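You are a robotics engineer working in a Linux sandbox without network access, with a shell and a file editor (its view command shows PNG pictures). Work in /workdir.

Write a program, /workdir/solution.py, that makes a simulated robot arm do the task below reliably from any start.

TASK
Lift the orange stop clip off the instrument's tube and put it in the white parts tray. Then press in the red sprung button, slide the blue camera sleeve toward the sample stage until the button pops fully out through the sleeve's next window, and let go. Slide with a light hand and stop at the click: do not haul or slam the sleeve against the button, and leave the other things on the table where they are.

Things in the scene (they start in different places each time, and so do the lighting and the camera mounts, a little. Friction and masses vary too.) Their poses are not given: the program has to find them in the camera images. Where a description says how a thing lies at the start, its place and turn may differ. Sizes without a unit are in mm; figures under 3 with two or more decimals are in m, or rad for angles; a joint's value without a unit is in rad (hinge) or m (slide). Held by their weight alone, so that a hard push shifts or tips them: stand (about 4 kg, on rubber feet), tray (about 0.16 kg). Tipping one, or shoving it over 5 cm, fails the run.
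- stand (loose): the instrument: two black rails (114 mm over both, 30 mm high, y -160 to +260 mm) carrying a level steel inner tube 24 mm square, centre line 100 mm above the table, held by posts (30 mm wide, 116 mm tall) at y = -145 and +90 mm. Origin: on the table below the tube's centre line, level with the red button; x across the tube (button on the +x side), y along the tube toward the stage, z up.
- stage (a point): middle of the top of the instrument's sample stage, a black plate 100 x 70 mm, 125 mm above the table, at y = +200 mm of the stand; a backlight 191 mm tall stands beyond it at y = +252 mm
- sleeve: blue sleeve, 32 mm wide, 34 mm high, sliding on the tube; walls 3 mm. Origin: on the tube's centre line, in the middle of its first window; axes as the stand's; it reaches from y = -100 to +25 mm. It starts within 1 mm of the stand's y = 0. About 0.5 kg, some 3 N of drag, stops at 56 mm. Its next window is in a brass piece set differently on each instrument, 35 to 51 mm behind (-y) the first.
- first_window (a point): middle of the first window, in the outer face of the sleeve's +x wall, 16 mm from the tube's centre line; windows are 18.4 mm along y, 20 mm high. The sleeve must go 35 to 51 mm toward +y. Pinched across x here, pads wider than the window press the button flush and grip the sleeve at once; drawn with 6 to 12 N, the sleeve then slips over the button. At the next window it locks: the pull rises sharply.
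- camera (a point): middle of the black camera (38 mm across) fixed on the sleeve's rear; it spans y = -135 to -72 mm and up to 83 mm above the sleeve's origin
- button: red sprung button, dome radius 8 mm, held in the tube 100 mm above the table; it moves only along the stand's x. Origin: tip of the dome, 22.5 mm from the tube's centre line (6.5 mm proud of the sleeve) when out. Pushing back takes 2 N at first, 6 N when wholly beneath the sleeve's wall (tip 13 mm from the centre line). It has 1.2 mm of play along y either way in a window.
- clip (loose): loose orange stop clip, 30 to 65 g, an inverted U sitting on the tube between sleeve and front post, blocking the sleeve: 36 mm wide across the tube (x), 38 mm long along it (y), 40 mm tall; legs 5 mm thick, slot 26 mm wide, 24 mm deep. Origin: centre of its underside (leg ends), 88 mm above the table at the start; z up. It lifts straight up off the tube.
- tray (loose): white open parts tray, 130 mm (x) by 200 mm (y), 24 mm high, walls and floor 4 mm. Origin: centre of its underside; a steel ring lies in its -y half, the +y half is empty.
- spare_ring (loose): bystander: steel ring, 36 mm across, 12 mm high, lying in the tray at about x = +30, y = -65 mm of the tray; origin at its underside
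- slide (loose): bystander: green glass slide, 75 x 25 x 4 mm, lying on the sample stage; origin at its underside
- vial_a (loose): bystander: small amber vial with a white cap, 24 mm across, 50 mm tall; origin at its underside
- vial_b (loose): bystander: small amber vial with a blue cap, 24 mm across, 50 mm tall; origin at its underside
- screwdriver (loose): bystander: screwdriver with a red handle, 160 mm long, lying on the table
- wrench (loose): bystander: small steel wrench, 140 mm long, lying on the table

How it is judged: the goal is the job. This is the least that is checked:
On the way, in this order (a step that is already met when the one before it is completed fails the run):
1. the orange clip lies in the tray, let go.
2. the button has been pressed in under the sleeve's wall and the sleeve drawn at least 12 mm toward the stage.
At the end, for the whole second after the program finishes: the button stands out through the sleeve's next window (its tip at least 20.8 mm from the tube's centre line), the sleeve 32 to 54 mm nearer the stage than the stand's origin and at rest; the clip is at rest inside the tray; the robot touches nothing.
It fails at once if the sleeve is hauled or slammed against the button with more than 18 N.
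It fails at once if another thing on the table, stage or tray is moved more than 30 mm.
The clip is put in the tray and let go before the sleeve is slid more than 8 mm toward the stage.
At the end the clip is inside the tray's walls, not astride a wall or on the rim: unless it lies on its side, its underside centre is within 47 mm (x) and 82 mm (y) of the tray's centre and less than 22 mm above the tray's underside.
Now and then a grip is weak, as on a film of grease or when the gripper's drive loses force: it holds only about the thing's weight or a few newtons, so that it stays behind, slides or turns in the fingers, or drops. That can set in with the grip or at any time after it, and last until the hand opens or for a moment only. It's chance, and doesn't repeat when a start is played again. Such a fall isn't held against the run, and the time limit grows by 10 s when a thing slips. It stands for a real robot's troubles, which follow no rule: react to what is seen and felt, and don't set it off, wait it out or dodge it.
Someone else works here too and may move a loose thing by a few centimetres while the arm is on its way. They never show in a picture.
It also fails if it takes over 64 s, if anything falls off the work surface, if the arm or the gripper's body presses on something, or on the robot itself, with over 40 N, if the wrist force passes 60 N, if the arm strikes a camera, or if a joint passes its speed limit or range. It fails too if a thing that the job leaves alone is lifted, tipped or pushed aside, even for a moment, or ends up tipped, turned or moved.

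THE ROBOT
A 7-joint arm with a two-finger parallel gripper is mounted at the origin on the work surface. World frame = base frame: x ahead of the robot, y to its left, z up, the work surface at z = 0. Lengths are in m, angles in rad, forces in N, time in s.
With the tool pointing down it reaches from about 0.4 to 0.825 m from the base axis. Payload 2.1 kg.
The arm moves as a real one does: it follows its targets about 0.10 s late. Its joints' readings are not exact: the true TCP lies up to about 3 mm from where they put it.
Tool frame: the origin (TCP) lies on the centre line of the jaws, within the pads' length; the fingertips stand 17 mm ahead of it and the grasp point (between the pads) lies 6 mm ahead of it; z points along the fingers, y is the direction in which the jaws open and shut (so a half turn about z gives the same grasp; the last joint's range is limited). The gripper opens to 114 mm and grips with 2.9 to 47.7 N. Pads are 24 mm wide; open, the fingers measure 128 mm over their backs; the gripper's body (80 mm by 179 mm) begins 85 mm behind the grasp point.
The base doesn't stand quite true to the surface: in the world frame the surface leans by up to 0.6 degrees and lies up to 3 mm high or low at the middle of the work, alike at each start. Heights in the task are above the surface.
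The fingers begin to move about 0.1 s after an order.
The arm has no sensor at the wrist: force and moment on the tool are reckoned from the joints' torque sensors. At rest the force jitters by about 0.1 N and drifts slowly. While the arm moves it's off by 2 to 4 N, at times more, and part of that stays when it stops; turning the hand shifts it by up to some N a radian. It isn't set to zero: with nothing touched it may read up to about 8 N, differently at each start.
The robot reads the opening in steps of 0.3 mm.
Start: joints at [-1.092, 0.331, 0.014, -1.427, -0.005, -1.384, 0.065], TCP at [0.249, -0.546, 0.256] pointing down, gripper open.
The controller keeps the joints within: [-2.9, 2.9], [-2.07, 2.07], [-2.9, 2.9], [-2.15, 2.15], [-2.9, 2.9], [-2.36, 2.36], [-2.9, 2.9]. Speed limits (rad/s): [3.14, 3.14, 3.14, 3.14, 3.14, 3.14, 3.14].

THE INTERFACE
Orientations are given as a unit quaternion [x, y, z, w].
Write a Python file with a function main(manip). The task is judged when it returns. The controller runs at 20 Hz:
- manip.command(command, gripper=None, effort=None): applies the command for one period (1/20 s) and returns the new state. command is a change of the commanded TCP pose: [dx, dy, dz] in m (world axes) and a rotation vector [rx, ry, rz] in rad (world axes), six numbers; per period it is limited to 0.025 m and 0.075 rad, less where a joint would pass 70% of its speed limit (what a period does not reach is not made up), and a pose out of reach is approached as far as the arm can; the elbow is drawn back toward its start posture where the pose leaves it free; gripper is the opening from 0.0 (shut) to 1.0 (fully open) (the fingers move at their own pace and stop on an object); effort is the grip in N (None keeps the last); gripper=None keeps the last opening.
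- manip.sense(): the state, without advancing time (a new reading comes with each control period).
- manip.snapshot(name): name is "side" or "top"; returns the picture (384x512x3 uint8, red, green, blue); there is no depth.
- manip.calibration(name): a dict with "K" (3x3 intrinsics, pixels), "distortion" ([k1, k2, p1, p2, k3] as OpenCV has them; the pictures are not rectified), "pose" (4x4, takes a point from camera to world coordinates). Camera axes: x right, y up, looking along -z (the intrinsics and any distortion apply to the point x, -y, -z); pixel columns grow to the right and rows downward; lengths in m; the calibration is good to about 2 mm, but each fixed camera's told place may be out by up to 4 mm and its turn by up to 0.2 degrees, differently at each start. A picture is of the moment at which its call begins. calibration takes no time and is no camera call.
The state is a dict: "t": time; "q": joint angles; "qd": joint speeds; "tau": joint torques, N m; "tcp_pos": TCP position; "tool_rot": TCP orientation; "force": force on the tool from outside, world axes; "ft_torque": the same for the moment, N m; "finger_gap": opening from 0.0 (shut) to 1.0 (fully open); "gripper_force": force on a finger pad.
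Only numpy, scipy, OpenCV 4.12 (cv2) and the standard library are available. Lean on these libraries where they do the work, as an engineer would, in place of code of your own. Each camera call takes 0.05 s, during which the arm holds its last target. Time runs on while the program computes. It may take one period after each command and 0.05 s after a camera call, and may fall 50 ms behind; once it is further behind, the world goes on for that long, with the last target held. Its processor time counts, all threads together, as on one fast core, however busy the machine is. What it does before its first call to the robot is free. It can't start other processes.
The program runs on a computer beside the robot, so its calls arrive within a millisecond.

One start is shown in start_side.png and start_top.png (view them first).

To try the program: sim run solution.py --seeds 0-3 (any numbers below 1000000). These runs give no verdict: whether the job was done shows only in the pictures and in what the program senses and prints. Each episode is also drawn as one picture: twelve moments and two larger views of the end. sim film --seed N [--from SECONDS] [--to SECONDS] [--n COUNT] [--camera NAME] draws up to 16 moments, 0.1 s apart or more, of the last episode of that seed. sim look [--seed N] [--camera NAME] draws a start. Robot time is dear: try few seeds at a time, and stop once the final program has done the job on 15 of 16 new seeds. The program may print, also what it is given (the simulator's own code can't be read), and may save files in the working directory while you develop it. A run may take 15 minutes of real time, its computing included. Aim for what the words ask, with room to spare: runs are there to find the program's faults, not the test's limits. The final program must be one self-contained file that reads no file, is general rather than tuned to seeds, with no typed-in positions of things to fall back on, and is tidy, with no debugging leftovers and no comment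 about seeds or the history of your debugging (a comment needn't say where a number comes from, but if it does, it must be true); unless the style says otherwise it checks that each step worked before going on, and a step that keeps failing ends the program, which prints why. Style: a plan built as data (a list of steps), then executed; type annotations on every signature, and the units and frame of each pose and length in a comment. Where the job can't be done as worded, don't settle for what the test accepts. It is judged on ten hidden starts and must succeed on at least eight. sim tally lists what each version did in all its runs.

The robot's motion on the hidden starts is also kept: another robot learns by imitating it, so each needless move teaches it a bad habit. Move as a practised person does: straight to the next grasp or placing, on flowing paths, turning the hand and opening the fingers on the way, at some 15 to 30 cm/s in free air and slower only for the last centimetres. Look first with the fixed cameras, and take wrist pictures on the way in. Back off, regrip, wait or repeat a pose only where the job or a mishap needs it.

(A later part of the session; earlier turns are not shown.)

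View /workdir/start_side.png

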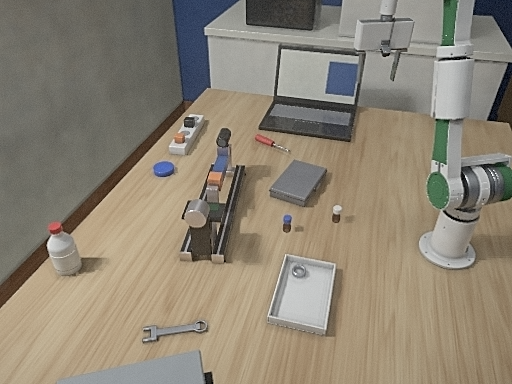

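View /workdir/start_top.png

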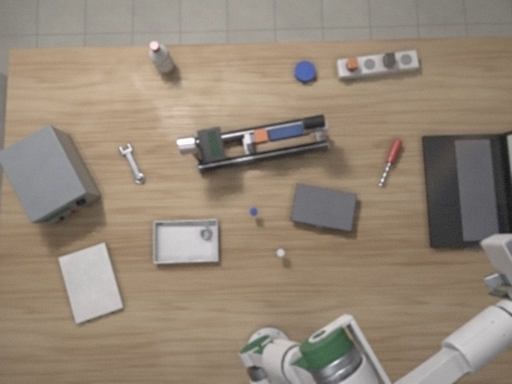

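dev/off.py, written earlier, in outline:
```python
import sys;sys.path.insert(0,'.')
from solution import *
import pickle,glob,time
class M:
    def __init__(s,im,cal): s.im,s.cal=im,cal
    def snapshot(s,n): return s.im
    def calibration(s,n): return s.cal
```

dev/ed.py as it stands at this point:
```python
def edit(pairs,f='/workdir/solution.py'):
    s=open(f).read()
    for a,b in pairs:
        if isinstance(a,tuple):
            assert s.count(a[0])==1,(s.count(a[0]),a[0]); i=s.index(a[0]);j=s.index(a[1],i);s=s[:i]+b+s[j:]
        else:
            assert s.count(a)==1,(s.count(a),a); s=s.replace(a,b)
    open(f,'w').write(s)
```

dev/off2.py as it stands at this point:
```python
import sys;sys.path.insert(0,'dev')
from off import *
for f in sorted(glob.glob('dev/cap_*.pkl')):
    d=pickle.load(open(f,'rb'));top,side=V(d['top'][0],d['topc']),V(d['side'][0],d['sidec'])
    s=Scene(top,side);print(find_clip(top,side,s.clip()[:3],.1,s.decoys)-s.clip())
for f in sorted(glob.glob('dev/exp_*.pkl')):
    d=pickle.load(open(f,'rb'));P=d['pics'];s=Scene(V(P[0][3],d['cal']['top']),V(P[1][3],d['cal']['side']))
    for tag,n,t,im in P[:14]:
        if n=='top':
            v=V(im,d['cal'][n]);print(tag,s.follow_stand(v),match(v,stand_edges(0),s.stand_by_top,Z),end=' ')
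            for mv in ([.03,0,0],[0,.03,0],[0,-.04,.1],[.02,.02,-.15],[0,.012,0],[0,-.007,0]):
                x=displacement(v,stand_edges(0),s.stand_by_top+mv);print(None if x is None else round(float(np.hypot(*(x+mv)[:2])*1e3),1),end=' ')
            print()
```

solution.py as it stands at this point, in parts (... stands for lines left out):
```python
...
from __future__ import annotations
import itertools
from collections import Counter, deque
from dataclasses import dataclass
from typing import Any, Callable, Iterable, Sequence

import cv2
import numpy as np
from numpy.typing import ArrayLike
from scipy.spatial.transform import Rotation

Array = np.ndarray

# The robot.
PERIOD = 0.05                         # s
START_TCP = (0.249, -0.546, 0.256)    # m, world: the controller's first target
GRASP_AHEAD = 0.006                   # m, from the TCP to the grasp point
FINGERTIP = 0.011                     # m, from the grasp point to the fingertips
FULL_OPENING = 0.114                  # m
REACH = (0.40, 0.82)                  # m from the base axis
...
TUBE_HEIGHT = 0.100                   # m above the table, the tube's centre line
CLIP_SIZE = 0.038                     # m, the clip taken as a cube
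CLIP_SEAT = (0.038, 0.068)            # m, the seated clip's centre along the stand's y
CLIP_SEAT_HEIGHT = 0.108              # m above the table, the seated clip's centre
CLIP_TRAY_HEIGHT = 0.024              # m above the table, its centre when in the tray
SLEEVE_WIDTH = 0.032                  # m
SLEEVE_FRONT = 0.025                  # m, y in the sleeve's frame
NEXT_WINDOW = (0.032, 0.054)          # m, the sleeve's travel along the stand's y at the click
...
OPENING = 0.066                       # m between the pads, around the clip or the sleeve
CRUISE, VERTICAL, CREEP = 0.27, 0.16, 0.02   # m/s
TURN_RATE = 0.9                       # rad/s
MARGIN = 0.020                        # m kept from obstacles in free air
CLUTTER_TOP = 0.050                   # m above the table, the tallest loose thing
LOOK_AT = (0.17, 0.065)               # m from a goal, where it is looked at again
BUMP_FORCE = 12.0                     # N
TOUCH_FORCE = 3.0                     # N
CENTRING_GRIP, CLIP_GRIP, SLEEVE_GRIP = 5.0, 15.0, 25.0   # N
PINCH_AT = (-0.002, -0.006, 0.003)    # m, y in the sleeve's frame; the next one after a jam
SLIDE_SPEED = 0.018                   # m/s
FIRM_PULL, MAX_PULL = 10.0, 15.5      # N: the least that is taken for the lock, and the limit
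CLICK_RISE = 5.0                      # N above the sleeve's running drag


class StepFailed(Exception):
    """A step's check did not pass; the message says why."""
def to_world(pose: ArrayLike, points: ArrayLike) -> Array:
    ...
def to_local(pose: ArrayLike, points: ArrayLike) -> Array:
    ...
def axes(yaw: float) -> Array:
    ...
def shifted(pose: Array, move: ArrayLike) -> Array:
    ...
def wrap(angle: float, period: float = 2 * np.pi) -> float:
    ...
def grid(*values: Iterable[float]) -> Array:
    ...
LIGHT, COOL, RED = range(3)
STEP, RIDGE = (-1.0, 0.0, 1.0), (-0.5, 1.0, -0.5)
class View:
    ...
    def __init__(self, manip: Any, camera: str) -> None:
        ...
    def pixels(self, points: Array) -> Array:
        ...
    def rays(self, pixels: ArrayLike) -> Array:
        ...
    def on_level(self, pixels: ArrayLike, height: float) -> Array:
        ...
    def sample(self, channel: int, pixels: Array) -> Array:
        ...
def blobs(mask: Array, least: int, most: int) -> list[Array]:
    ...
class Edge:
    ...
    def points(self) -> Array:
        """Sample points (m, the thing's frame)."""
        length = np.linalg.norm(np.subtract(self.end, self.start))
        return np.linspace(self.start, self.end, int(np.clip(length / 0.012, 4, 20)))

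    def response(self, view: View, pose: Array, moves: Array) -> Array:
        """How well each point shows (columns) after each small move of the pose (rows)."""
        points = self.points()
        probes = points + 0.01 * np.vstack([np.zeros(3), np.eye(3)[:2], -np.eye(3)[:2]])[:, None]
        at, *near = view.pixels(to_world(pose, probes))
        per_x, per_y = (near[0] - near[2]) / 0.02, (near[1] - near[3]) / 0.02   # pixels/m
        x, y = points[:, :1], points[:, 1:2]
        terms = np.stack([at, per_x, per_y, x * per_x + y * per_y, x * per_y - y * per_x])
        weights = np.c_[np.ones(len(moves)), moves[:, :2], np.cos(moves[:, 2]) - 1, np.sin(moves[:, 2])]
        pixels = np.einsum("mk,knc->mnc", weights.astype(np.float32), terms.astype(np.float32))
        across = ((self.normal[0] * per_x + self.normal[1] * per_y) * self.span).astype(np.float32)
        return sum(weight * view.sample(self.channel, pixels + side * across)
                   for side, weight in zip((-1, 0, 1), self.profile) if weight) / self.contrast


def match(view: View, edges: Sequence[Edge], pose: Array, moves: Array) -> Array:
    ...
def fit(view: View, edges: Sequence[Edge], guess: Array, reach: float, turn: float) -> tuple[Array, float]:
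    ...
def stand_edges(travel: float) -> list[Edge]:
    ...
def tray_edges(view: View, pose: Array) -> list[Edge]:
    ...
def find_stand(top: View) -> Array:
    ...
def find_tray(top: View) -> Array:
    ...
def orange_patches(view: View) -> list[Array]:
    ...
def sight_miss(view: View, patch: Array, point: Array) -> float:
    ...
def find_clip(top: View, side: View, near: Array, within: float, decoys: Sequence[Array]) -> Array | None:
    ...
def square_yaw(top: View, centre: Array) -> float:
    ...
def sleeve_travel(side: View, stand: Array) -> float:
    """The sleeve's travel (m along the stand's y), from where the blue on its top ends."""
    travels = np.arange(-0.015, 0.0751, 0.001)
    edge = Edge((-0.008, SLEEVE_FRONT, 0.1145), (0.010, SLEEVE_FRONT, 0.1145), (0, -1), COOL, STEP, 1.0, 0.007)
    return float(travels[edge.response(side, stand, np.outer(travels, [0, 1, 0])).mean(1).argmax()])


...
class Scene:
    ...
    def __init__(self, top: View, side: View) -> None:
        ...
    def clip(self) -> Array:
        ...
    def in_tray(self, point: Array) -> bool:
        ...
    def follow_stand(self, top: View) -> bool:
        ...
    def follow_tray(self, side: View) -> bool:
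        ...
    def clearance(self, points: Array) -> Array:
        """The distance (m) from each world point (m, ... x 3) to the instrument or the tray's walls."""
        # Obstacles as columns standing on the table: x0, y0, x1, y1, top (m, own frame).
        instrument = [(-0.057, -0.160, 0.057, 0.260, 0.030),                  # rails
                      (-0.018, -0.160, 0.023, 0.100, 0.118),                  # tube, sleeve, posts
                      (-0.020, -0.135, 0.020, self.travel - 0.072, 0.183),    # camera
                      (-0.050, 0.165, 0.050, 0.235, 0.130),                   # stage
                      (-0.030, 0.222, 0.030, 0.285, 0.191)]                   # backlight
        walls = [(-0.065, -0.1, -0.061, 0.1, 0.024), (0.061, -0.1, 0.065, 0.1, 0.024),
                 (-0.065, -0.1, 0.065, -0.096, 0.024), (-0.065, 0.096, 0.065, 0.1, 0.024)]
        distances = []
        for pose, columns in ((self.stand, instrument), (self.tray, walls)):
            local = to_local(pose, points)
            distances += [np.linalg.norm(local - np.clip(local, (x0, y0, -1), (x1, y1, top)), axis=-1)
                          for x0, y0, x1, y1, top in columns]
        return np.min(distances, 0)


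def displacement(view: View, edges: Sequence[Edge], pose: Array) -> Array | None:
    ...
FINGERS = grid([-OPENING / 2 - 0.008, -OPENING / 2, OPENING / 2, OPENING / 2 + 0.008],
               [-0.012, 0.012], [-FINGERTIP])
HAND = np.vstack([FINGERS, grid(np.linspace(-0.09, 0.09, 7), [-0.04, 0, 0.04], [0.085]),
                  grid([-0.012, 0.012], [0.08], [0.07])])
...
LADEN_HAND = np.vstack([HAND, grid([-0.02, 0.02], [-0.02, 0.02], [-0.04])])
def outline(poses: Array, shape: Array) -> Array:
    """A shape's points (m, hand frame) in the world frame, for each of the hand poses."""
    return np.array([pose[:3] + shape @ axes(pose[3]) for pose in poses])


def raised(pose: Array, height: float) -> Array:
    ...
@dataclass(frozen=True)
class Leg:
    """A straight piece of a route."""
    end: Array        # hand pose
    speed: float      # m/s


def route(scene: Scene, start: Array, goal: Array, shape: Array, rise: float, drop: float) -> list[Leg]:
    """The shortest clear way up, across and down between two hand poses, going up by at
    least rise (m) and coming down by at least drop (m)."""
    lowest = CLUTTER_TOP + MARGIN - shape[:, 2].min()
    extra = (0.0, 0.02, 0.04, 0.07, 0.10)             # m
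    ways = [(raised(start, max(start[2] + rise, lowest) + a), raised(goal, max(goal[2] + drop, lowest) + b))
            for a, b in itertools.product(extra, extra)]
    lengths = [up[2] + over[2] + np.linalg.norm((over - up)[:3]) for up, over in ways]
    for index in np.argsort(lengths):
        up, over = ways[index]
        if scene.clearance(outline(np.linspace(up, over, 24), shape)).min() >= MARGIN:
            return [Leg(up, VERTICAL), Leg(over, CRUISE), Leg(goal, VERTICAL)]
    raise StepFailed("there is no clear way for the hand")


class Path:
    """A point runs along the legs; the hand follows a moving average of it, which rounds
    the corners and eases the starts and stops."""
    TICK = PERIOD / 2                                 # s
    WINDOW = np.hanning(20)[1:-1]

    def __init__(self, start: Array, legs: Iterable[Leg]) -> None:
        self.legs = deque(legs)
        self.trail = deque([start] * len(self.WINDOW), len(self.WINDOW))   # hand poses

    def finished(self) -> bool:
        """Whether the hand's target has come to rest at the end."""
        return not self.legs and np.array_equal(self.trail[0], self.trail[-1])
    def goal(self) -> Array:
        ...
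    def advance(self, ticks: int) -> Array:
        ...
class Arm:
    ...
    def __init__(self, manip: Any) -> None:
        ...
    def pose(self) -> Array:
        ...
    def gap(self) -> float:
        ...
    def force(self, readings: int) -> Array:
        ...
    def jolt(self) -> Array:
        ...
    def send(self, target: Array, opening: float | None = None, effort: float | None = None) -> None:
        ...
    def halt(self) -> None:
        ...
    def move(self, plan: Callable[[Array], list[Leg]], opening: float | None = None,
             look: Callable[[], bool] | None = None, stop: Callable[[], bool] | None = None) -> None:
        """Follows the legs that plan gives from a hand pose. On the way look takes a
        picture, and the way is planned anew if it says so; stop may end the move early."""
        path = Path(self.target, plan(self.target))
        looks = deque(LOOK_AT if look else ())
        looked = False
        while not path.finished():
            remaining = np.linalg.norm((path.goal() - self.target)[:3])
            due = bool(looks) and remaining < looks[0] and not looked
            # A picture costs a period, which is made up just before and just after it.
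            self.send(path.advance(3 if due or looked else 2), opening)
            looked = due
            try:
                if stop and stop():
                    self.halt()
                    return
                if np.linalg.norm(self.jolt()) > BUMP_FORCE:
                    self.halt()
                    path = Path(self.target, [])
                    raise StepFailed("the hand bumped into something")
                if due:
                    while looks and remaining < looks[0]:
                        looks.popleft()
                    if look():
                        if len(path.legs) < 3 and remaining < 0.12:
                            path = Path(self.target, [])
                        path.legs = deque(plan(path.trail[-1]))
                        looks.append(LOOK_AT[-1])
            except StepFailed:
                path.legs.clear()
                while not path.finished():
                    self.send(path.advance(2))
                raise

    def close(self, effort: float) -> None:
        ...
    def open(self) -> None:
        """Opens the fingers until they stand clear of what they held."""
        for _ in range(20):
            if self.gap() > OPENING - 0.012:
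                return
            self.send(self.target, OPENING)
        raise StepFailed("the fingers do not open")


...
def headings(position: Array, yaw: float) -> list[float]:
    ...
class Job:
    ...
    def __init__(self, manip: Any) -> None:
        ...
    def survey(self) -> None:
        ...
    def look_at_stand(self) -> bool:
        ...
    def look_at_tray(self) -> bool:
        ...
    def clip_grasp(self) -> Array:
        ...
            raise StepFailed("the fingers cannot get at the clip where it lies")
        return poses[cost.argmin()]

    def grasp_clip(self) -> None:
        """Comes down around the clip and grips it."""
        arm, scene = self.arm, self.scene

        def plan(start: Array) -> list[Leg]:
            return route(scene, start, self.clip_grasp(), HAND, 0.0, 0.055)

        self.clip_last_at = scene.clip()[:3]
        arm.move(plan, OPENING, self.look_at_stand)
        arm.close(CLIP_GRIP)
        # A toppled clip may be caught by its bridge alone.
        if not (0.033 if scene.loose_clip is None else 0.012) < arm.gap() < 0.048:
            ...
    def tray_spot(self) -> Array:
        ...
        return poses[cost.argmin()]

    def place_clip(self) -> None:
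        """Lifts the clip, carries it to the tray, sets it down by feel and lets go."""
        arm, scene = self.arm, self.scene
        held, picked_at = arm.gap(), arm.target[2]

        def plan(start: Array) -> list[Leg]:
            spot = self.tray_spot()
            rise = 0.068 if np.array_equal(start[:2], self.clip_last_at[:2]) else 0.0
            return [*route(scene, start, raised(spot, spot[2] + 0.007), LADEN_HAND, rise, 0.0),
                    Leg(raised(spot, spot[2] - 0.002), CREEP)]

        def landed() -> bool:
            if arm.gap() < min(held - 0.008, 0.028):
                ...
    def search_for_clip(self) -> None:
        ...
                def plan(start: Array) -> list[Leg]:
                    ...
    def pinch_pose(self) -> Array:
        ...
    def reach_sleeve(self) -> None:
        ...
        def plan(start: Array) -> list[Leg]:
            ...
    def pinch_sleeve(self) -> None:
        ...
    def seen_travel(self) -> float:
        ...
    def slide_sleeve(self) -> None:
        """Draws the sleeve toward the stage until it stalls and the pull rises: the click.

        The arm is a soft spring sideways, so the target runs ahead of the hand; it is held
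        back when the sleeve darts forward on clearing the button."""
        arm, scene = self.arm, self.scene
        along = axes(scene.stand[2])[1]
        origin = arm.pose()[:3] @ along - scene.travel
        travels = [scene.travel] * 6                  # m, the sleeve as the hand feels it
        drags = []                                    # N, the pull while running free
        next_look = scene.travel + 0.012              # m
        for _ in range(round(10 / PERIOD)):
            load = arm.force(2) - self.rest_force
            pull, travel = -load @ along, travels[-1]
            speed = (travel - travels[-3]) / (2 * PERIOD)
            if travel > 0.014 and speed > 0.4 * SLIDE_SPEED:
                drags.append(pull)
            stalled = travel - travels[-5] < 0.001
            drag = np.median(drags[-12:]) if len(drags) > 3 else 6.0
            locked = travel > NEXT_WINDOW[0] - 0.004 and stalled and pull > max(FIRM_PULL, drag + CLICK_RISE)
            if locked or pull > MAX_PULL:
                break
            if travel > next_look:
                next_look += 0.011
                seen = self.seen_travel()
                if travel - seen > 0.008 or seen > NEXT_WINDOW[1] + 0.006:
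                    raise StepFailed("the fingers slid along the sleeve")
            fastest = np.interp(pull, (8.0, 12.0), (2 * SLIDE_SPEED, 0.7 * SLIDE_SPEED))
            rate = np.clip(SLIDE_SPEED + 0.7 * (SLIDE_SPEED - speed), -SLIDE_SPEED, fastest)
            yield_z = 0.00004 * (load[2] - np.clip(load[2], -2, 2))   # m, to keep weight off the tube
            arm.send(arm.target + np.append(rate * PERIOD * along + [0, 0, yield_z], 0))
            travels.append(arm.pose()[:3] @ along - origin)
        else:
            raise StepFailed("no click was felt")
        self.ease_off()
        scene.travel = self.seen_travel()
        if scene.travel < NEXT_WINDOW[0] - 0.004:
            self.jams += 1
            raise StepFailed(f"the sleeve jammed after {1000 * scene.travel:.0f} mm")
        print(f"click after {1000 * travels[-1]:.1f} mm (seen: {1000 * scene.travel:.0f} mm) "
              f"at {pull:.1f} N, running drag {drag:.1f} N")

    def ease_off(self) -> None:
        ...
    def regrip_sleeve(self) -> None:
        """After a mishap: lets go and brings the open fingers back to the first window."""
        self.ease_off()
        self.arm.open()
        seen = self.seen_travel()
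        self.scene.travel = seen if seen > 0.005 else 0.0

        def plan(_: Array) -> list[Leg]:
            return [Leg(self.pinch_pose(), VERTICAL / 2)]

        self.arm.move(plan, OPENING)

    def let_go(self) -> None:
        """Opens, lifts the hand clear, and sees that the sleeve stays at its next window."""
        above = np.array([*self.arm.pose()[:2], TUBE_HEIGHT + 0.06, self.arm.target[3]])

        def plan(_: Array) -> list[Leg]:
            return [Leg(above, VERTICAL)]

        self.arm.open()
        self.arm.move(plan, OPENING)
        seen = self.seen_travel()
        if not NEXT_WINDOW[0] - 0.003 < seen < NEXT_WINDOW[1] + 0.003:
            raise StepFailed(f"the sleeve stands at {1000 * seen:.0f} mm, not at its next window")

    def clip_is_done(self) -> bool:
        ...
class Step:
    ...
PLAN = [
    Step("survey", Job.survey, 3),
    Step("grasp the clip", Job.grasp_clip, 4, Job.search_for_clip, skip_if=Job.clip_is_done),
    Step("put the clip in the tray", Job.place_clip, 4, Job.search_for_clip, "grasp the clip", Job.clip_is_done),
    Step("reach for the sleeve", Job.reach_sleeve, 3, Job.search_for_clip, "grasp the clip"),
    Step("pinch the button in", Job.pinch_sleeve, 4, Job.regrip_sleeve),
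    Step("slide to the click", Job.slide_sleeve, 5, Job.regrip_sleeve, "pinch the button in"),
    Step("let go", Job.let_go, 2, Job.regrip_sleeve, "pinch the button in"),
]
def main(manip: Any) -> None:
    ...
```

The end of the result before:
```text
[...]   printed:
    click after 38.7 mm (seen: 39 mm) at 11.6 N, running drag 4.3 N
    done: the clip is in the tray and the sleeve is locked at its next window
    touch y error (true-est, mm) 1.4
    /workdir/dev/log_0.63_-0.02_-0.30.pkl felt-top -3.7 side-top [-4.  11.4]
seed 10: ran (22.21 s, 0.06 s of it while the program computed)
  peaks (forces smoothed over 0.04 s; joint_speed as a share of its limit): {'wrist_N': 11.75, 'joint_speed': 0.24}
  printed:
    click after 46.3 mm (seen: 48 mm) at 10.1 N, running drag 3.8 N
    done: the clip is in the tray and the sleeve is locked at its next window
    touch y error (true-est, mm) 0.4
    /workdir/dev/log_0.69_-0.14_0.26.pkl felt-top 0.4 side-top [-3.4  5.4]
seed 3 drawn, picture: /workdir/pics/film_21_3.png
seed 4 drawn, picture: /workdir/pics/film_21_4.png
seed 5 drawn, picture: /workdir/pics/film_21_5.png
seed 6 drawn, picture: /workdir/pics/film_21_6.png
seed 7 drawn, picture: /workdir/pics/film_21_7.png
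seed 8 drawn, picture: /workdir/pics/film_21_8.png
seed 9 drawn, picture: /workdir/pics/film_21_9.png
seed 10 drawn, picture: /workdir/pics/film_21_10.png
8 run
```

```bash
cd /workdir; cat > dev/off3.py <<'E'
import sys;sys.path.insert(0,'dev')
from off import *
rows=[]
for f in sorted(glob.glob('dev/log_*.pkl')):
    d=pickle.load(open(f,'rb'));P=d['pics'];s=Scene(V(P[0][3],d['cal']['top']),V(P[1][3],d['cal']['side']))
    L=d['log'];T=np.array([l['t'] for l in L]);Y=np.array([to_local(d['S'],l['tcp_pos'])[1] for l in L]);y0=[y for y,l in zip(Y,L) if l['tag']=='slide_sleeve'][0]
    o=[];r=[];last=0
    for tag,n,t,im in P:
        if n=='side' and tag in('reach_sleeve','slide_sleeve','let_go'):
            v=V(im,d['cal'][n]);felt=np.interp(t,T,Y)-y0 if tag=='slide_sleeve' else last;last=felt
            o.append((sleeve_travel(v,s.stand_by_side)-felt)*1e3)
            c=v.pixels(to_world(s.stand_by_side,[0,.045,.11])).astype(int)-22;r.append(cv2.resize(im[c[1]:c[1]+44,c[0]:c[0]+44,::-1],None,fx=5,fy=5,interpolation=cv2.INTER_CUBIC))
    print(f,round(o[0]),(np.array(o)-o[0]).round(1));rows.append(np.hstack([r[0],r[2],r[-2],r[-1]]))
cv2.imwrite('dev/o2.png',np.vstack([np.hstack(rows[i:i+2]) for i in range(0,len(rows)-1,2)]))
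E
python3 dev/off3.py; python3 dev/plot.py dev/log_0.67_0.07* dev/log_0.65* dev/log_0.63_-0.02*
```

View /workdir/dev/o2.png

View /workdir/dev/o.png

```text
dev/log_0.59_-0.10_0.24.pkl 6 [ 0.  -1.1  2.7  2.   2.   4. ]
dev/log_0.60_0.00_-0.23.pkl 11 [ 0.  -1.   0.7 -0.3  2.9  2.4  2.4]
dev/log_0.63_-0.00_0.12.pkl 9 [ 0.  -0.3 -1.7 -0.   0.9  0.9]
dev/log_0.63_-0.02_-0.30.pkl 3 [ 0.  -1.1 -0.4 -1.3  0.6 -0.4]
dev/log_0.65_-0.03_0.19.pkl 9 [ 0.  -0.2 -0.3  0.5  1.   1. ]
dev/log_0.67_-0.08_-0.20.pkl 4 [ 0.  -1.3 -0.2  0.   2.9  1.9  1.9]
dev/log_0.67_0.07_-0.32.pkl -3 [0.  4.9 4.4 3.8 7.  6.8 4.8]
dev/log_0.69_-0.14_0.26.pkl 7 [ 0.  -1.1 -1.7 -0.2  0.9  2.1  1.1]
```

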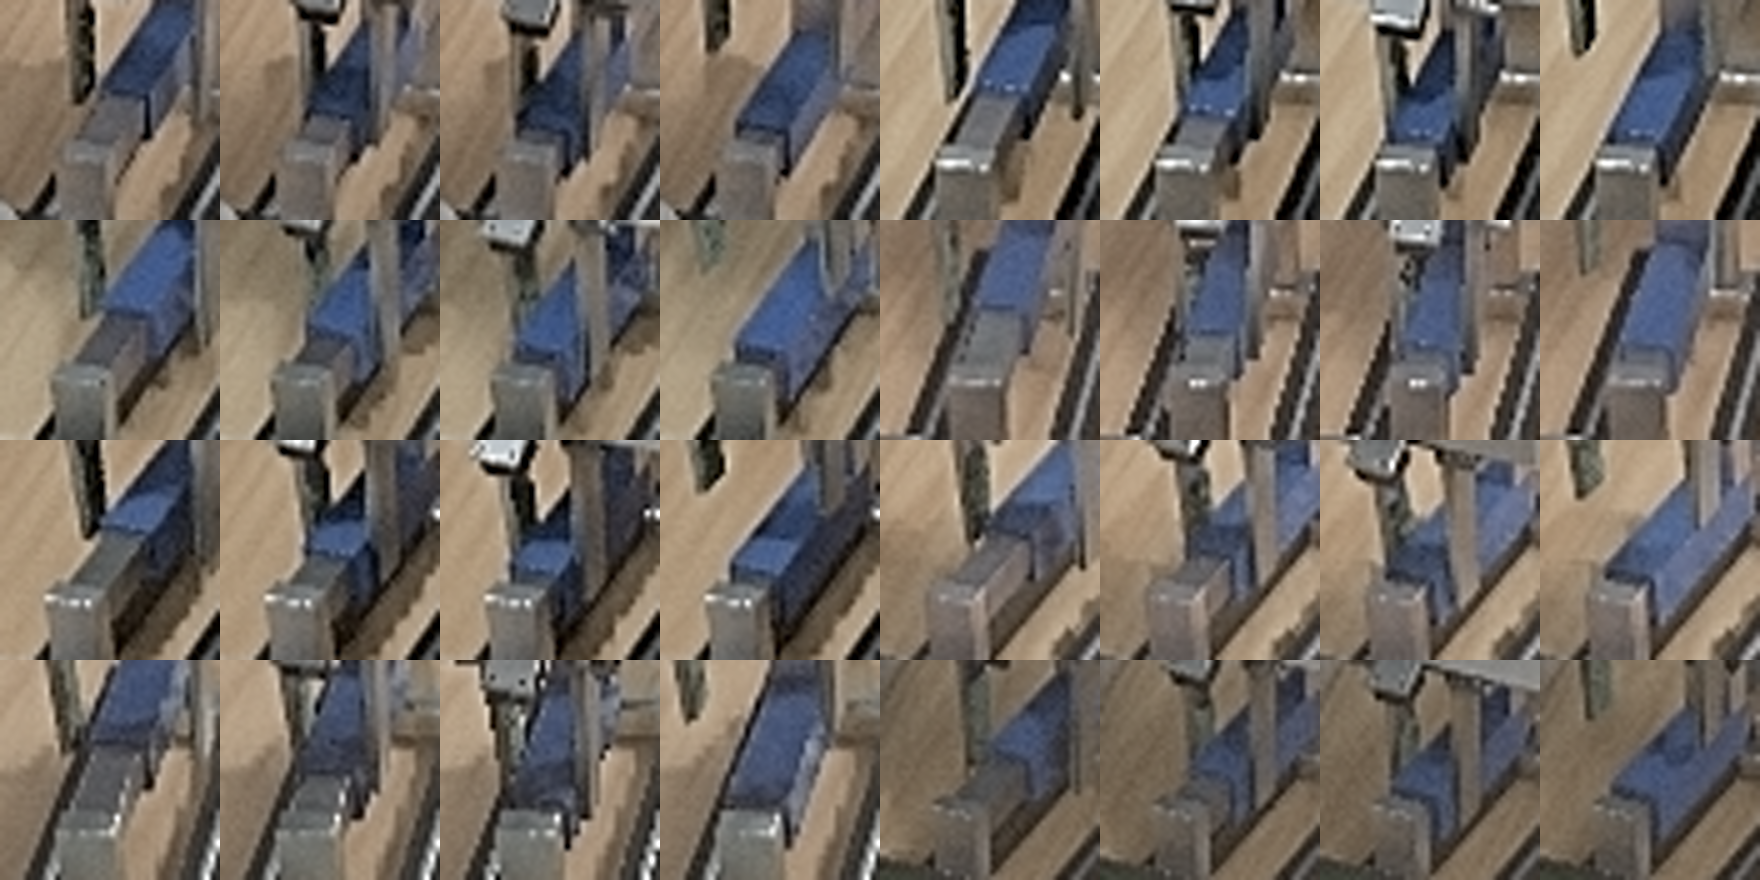

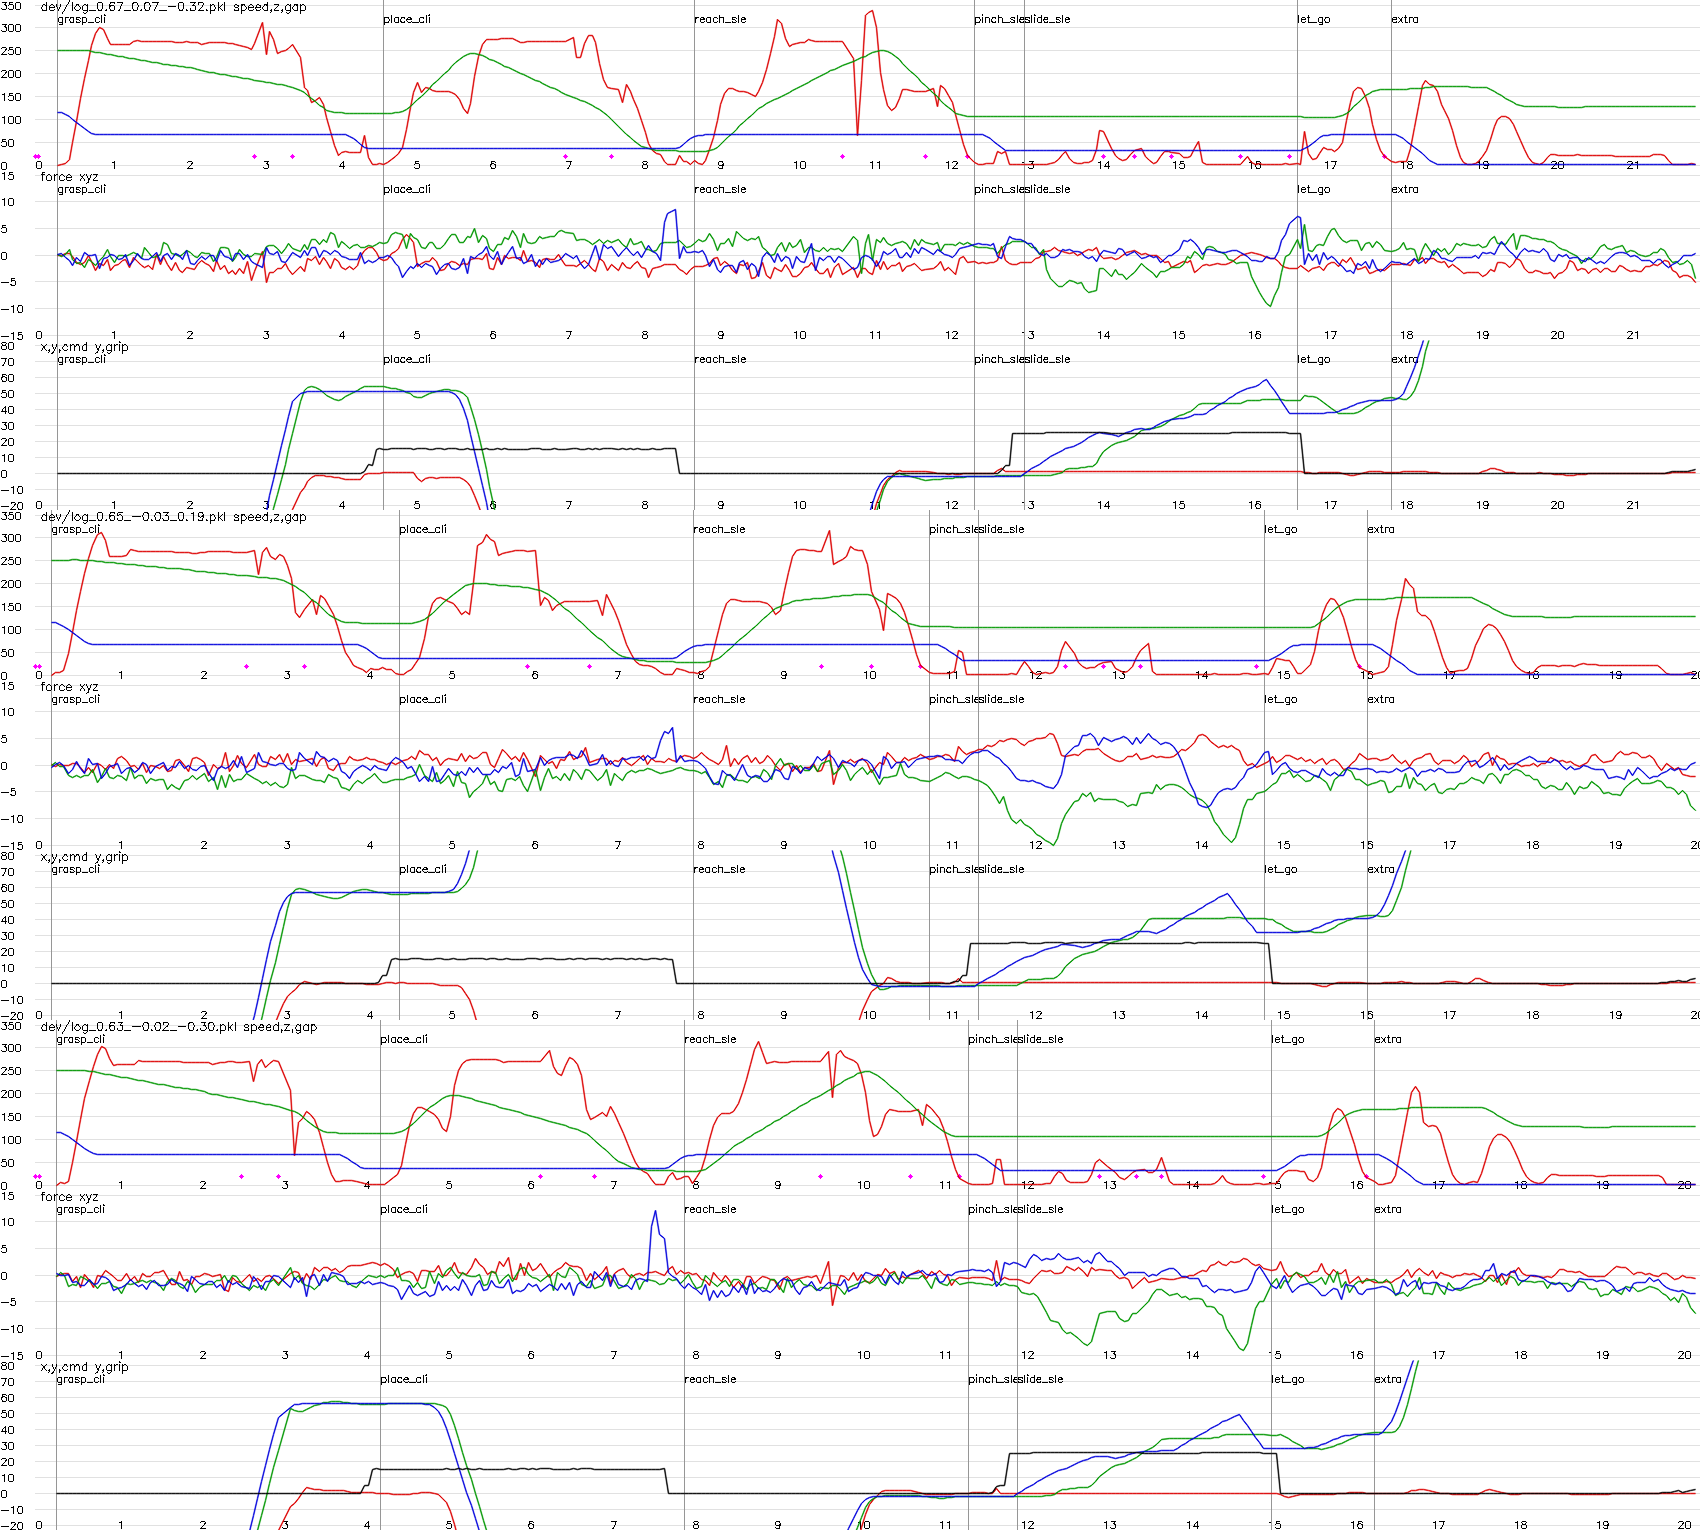

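```bash
cd /workdir; cat > dev/e3.py <<'E'
from ed import edit
edit([
("Array = np.ndarray\n","Array = np.ndarray\ncv2.setNumThreads(1)\n"),
("PINCH_AT = (-0.002, -0.006, 0.003) ","PINCH_AT = (-0.001, 0.004, -0.006) "),
('''        pixels = np.einsum("mk,knc->mnc", weights.astype(np.float32), terms.astype(np.float32))
        across = ((self.normal[0] * per_x + self.normal[1] * per_y) * self.span).astype(np.float32)
        return sum(weight * view.sample(self.channel, pixels + side * across)
                   for side, weight in zip((-1, 0, 1), self.profile) if weight) / self.contrast
''','''        pixels = cv2.gemm(weights.astype(np.float32), terms.reshape(5, -1).astype(np.float32), 1, None, 0)
        across = ((self.normal[0] * per_x + self.normal[1] * per_y) * self.span).astype(np.float32).ravel()
        return sum(weight * view.sample(self.channel, (pixels + side * across).reshape(len(moves), -1, 2))
                   for side, weight in zip((-1, 0, 1), self.profile) if weight) / self.contrast
'''),
("length / 0.012, 4, 20)","length / 0.015, 4, 10)"),
('''(0, -1), COOL, STEP, 1.0, 0.007)
    return float(travels[edge.response(side, stand, np.outer(travels, [0, 1, 0])).mean(1).argmax()])
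''','''(0, -1), COOL, STEP, 1.0, 0.009)
    rise = edge.response(side, stand, np.outer(travels, [0, 1, 0])).mean(1)
    peak = np.maximum(rise - 0.6 * rise.max(), 1e-9) * (np.abs(travels - travels[rise.argmax()]) < 0.012)
    return float(np.average(travels, weights=peak))
'''),
("np.arange(-0.015, 0.0751, 0.001)","np.arange(-0.022, 0.0801, 0.001)"),
("    return np.array([pose[:3] + shape @ axes(pose[3]) for pose in poses])","    return poses[:, None, :3] + shape @ Rotation.from_euler(\"z\", -poses[:, 3:]).as_matrix()"),
(("def route(","class Path:"),'''def route(scene: Scene, start: Array, goal: Array, shape: Array, rise: float, drop: float) -> list[Leg]:
    """The shortest clear way up, across and down between two hand poses, going up by at
    least rise (m) and coming down by at least drop (m). It may bend round the instrument's camera."""
    lowest = CLUTTER_TOP + MARGIN - shape[:, 2].min()
    beside = to_world(scene.stand, [-0.09, 0.0, 0.0])[:2]
    extra = (0.0, 0.025, 0.055, 0.10)                 # m
    ways = []
    for a, b in itertools.product(extra, extra):
        up, over = raised(start, max(start[2] + rise, lowest) + a), raised(goal, max(goal[2] + drop, lowest) + b)
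        before, after = np.linalg.norm(beside - up[:2]), np.linalg.norm(over[:2] - beside)
        bend = np.append(beside, (up[2:] * after + over[2:] * before) / (before + after))
        ways += [np.array([start, up, over, goal]), np.array([start, up, bend, over, goal])]
    lengths = [np.linalg.norm(np.diff(way[:, :3], axis=0), axis=1).sum() for way in ways]
    for index in np.argsort(lengths):
        across = ways[index][1:-1]
        poses = np.vstack([np.linspace(a, b, 2 + int(np.linalg.norm((b - a)[:3]) / 0.02))
                           for a, b in zip(across, across[1:])])
        if scene.clearance(outline(poses, shape)).min() >= MARGIN:
            return [Leg(across[0], VERTICAL), *(Leg(end, CRUISE) for end in across[1:]), Leg(goal, VERTICAL)]
    raise StepFailed("there is no clear way for the hand")


'''),
('''        distances = []
        for pose, columns in ((self.stand, instrument), (self.tray, walls)):
            local = to_local(pose, points)
            distances += [np.linalg.norm(local - np.clip(local, (x0, y0, -1), (x1, y1, top)), axis=-1)
                          for x0, y0, x1, y1, top in columns]
        return np.min(distances, 0)
''','''        squares = []
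        for pose, columns in ((self.stand, instrument), (self.tray, walls)):
            x, y, z = np.moveaxis(to_local(pose, points), -1, 0)
            squares += [(x - x.clip(x0, x1)) ** 2 + (y - y.clip(y0, y1)) ** 2 + np.maximum(z - top, 0) ** 2
                        for x0, y0, x1, y1, top in columns]
        return np.sqrt(np.min(squares, 0))
'''),
("if len(path.legs) < 3 and remaining < 0.12:","if remaining < 0.12:          # m: too near to run on toward the old place"),
('''        """Opens the fingers until they stand clear of what they held."""
''','''        """Opens the fingers until they stand clear of what they held, keeping the hand where it is."""
        here = np.append(self.pose()[:3], self.target[3])
'''),
("self.send(self.target, OPENING)","self.send(self.target + 0.4 * (here - self.target), OPENING)"),
('''        above = np.array([*self.arm.pose()[:2], TUBE_HEIGHT + 0.06, self.arm.target[3]])

        def plan(_: Array) -> list[Leg]:
            return [Leg(above, VERTICAL)]
''','''        def plan(start: Array) -> list[Leg]:
            return [Leg(raised(start, TUBE_HEIGHT + 0.06), VERTICAL)]
'''),
("if not NEXT_WINDOW[0] - 0.003 < seen < NEXT_WINDOW[1] + 0.003:","if abs(seen - self.scene.travel) > SIGHT_ERROR:"),
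("if travel - seen > 0.008 or seen > NEXT_WINDOW[1] + 0.006:","if travel - seen > SIGHT_ERROR:"),
('''                seen = self.seen_travel()
                if travel - seen >''','''                if travel - self.seen_travel() >'''),
("SLIDE_SPEED = ","SIGHT_ERROR = 0.008                   # m allowed between the sleeve's travel as seen and as felt\nSLIDE_SPEED = "),
('''        if scene.travel < NEXT_WINDOW[0] - 0.004:
            self.jams += 1
            raise StepFailed(f"the sleeve jammed after {1000 * scene.travel:.0f} mm")
''','''        # The fingers may have slid ahead of the sleeve, but the sleeve cannot be ahead of them.
        if not NEXT_WINDOW[0] - 0.004 < min(scene.travel, travels[-1]) < NEXT_WINDOW[1] + 0.001:
            self.jams += 1
            raise StepFailed(f"the sleeve stopped at {1000 * scene.travel:.0f} mm, not at its next window")
'''),
])
E
cd dev; python3 e3.py; cd ..; python3 dev/off3.py; python3 dev/off2.py | tail -14; cat > dev/off4.py <<'E'
import sys;sys.path.insert(0,'dev')
from off import *
for f in sorted(glob.glob('dev/log_*.pkl')):
    d=pickle.load(open(f,'rb'));P=d['pics'];t0=time.process_time();s=Scene(V(P[0][3],d['cal']['top']),V(P[1][3],d['cal']['side']));ts=[time.process_time()-t0]
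    e=[]
    for tag,n,t,im in P[2:8]:
        t0=time.process_time();v=V(im,d['cal'][n]);(s.follow_stand if n=='top' else s.follow_tray)(v);ts.append(time.process_time()-t0)
        for mv in ([.03,0,0],[0,.04,0.15],[-.02,-.04,-.1]):
            x=displacement(v,stand_edges(0),s.stand_by_top+mv) if n=='top' else displacement(v,tray_edges(v,s.tray_by_side),s.tray_by_side+mv)
            e.append(None if x is None else round(float(np.hypot(*(x+mv)[:2])*1e3)))
    spot=np.append(to_world(s.tray,[0,.04,.024]),s.tray[2]);sl=np.append(to_world(s.stand,[0,0,.1]),s.stand[2])
    t0=time.process_time();a=route(s,s.clip(),spot,LADEN_HAND,.068,0);t1=time.process_time();b=route(s,spot,sl,HAND,0,.052);t2=time.process_time()
    print(np.array(ts),e,round(t1-t0,3),round(t2-t1,3),np.array([l.end[2] for l in a]),np.array([l.end[2] for l in b]))
E
python3 dev/off4.py
```

```text
dev/log_0.59_-0.10_0.24.pkl 6 [ 0.  -1.2  0.8  0.6  1.2  2.5]
dev/log_0.60_0.00_-0.23.pkl 9 [0.  0.3 1.1 1.3 4.1 4.4 4.4]
dev/log_0.63_-0.00_0.12.pkl 8 [ 0.  -0.4 -1.8 -0.   0.8  0.4]
dev/log_0.63_-0.02_-0.30.pkl 2 [ 0.  -0.2  0.7  0.5  1.9  1. ]
dev/log_0.65_-0.03_0.19.pkl 9 [ 0.  -1.2 -0.8  0.2  0.8  1.1]
dev/log_0.67_-0.08_-0.20.pkl 3 [ 0.  -0.1  0.3  0.6  2.4  2.3  1.8]
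dev/log_0.67_0.07_-0.32.pkl -3 [0.  3.  4.5 3.9 5.7 5.9 3.8]
dev/log_0.69_-0.14_0.26.pkl 5 [ 0.   0.2 -0.4  0.4  1.9  2.6  1.5]
start False [0.864] 0.2 0.3 0.2 0.3 0.2 0.1 
above False [0.634] 0.2 0.2 0.2 0.2 0.2 None 
atclip False [0.652] 0.7 0.7 0.5 0.7 0.6 None 
lifted False [0.638] 0.2 0.2 0.4 0.5 0.2 None 
overtray False [0.861] 0.1 0.1 0.1 0.2 0.0 0.0 
placed False [0.863] 0.3 0.1 0.0 0.2 0.2 0.2 
oversleeve False [0.616] 0.2 0.2 0.2 0.3 0.2 None 
start False [0.829] 0.2 0.2 0.1 0.0 0.2 None 
above False [0.734] 0.3 0.4 0.4 0.5 0.4 None 
atclip False [0.645] 0.5 0.5 0.5 0.4 0.4 None 
lifted False [0.752] 1.4 1.5 1.4 1.4 1.4 None 
overtray False [0.853] 0.9 1.2 1.1 0.9 1.0 None 
placed False [0.856] 0.9 1.1 1.1 0.9 1.0 None 
oversleeve False [0.565] 1.0 1.0 0.8 0.9 None None 
[0.115 0.037 0.025 0.012 0.011 0.026 0.023] [1, 4, 1, 0, 0, 0, 0, 0, 0, 1, 17, 18, 2, 2, 1, 0, 0, 0] 0.005 0.003 [0.201 0.182 0.11  0.024] [0.081 0.159 0.177 0.1  ]
[0.071 0.024 0.024 0.012 0.011 0.024 0.029] [13, 13, 2, 2, 2, 1, 0, 0, 0, 1, 0, 1, 2, 1, 1, 0, 0, 0] 0.002 0.002 [0.201 0.17  0.11  0.024] [0.081 0.147 0.177 0.1  ]
[0.068 0.025 0.027 0.012 0.012 0.03  0.023] [14, 14, 14, 2, 2, 2, 0, 0, 0, 0, 0, 0, 2, 2, 2, 0, 0, 1] 0.001 0.002 [0.201 0.11  0.024] [0.106 0.177 0.1  ]
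[0.085 0.025 0.026 0.012 0.016 0.039 0.038] [2, 2, 1, 0, 0, 0, 1, 1, 1, 0, 0, 0, 1, 1, 1, 0, 1, 0] 0.004 0.003 [0.201 0.11  0.024] [0.081 0.177 0.1  ]
[0.112 0.042 0.038 0.017 0.018 0.036 0.039] [1, 1, 2, 1, 1, 1, 6, 9, 9, 9, 9, 9, 3, 0, 0, 2, 1, 1] 0.005 0.005 [0.231 0.135 0.024] [0.136 0.177 0.1  ]
[0.119 0.039 0.041 0.019 0.02  0.042 0.043] [0, 0, 0, 2, 1, 1, 0, 0, 0, 26, 26, 26, 1, 1, 1, 1, 0, 1] 0.004 0.002 [0.201 0.11  0.024] [0.081 0.177 0.1  ]
[0.123 0.037 0.041 0.013 0.016 0.036 0.036] [0, 1, 1, 1, 1, 1, 2, 2, 2, 2, 1, 1, 2, 2, 2, 1, 1, 1] 0.002 0.002 [0.201 0.181 0.11  0.024] [0.081 0.158 0.177 0.1  ]
[0.076 0.026 0.025 0.012 0.014 0.024 0.025] [0, 0, 0, 2, 1, 2, 0, 0, 0, 1, 1, 1, 1, 2, 2, 0, 0, 0] 0.002 0.001 [0.201 0.11  0.024] [0.081 0.177 0.1  ]
```

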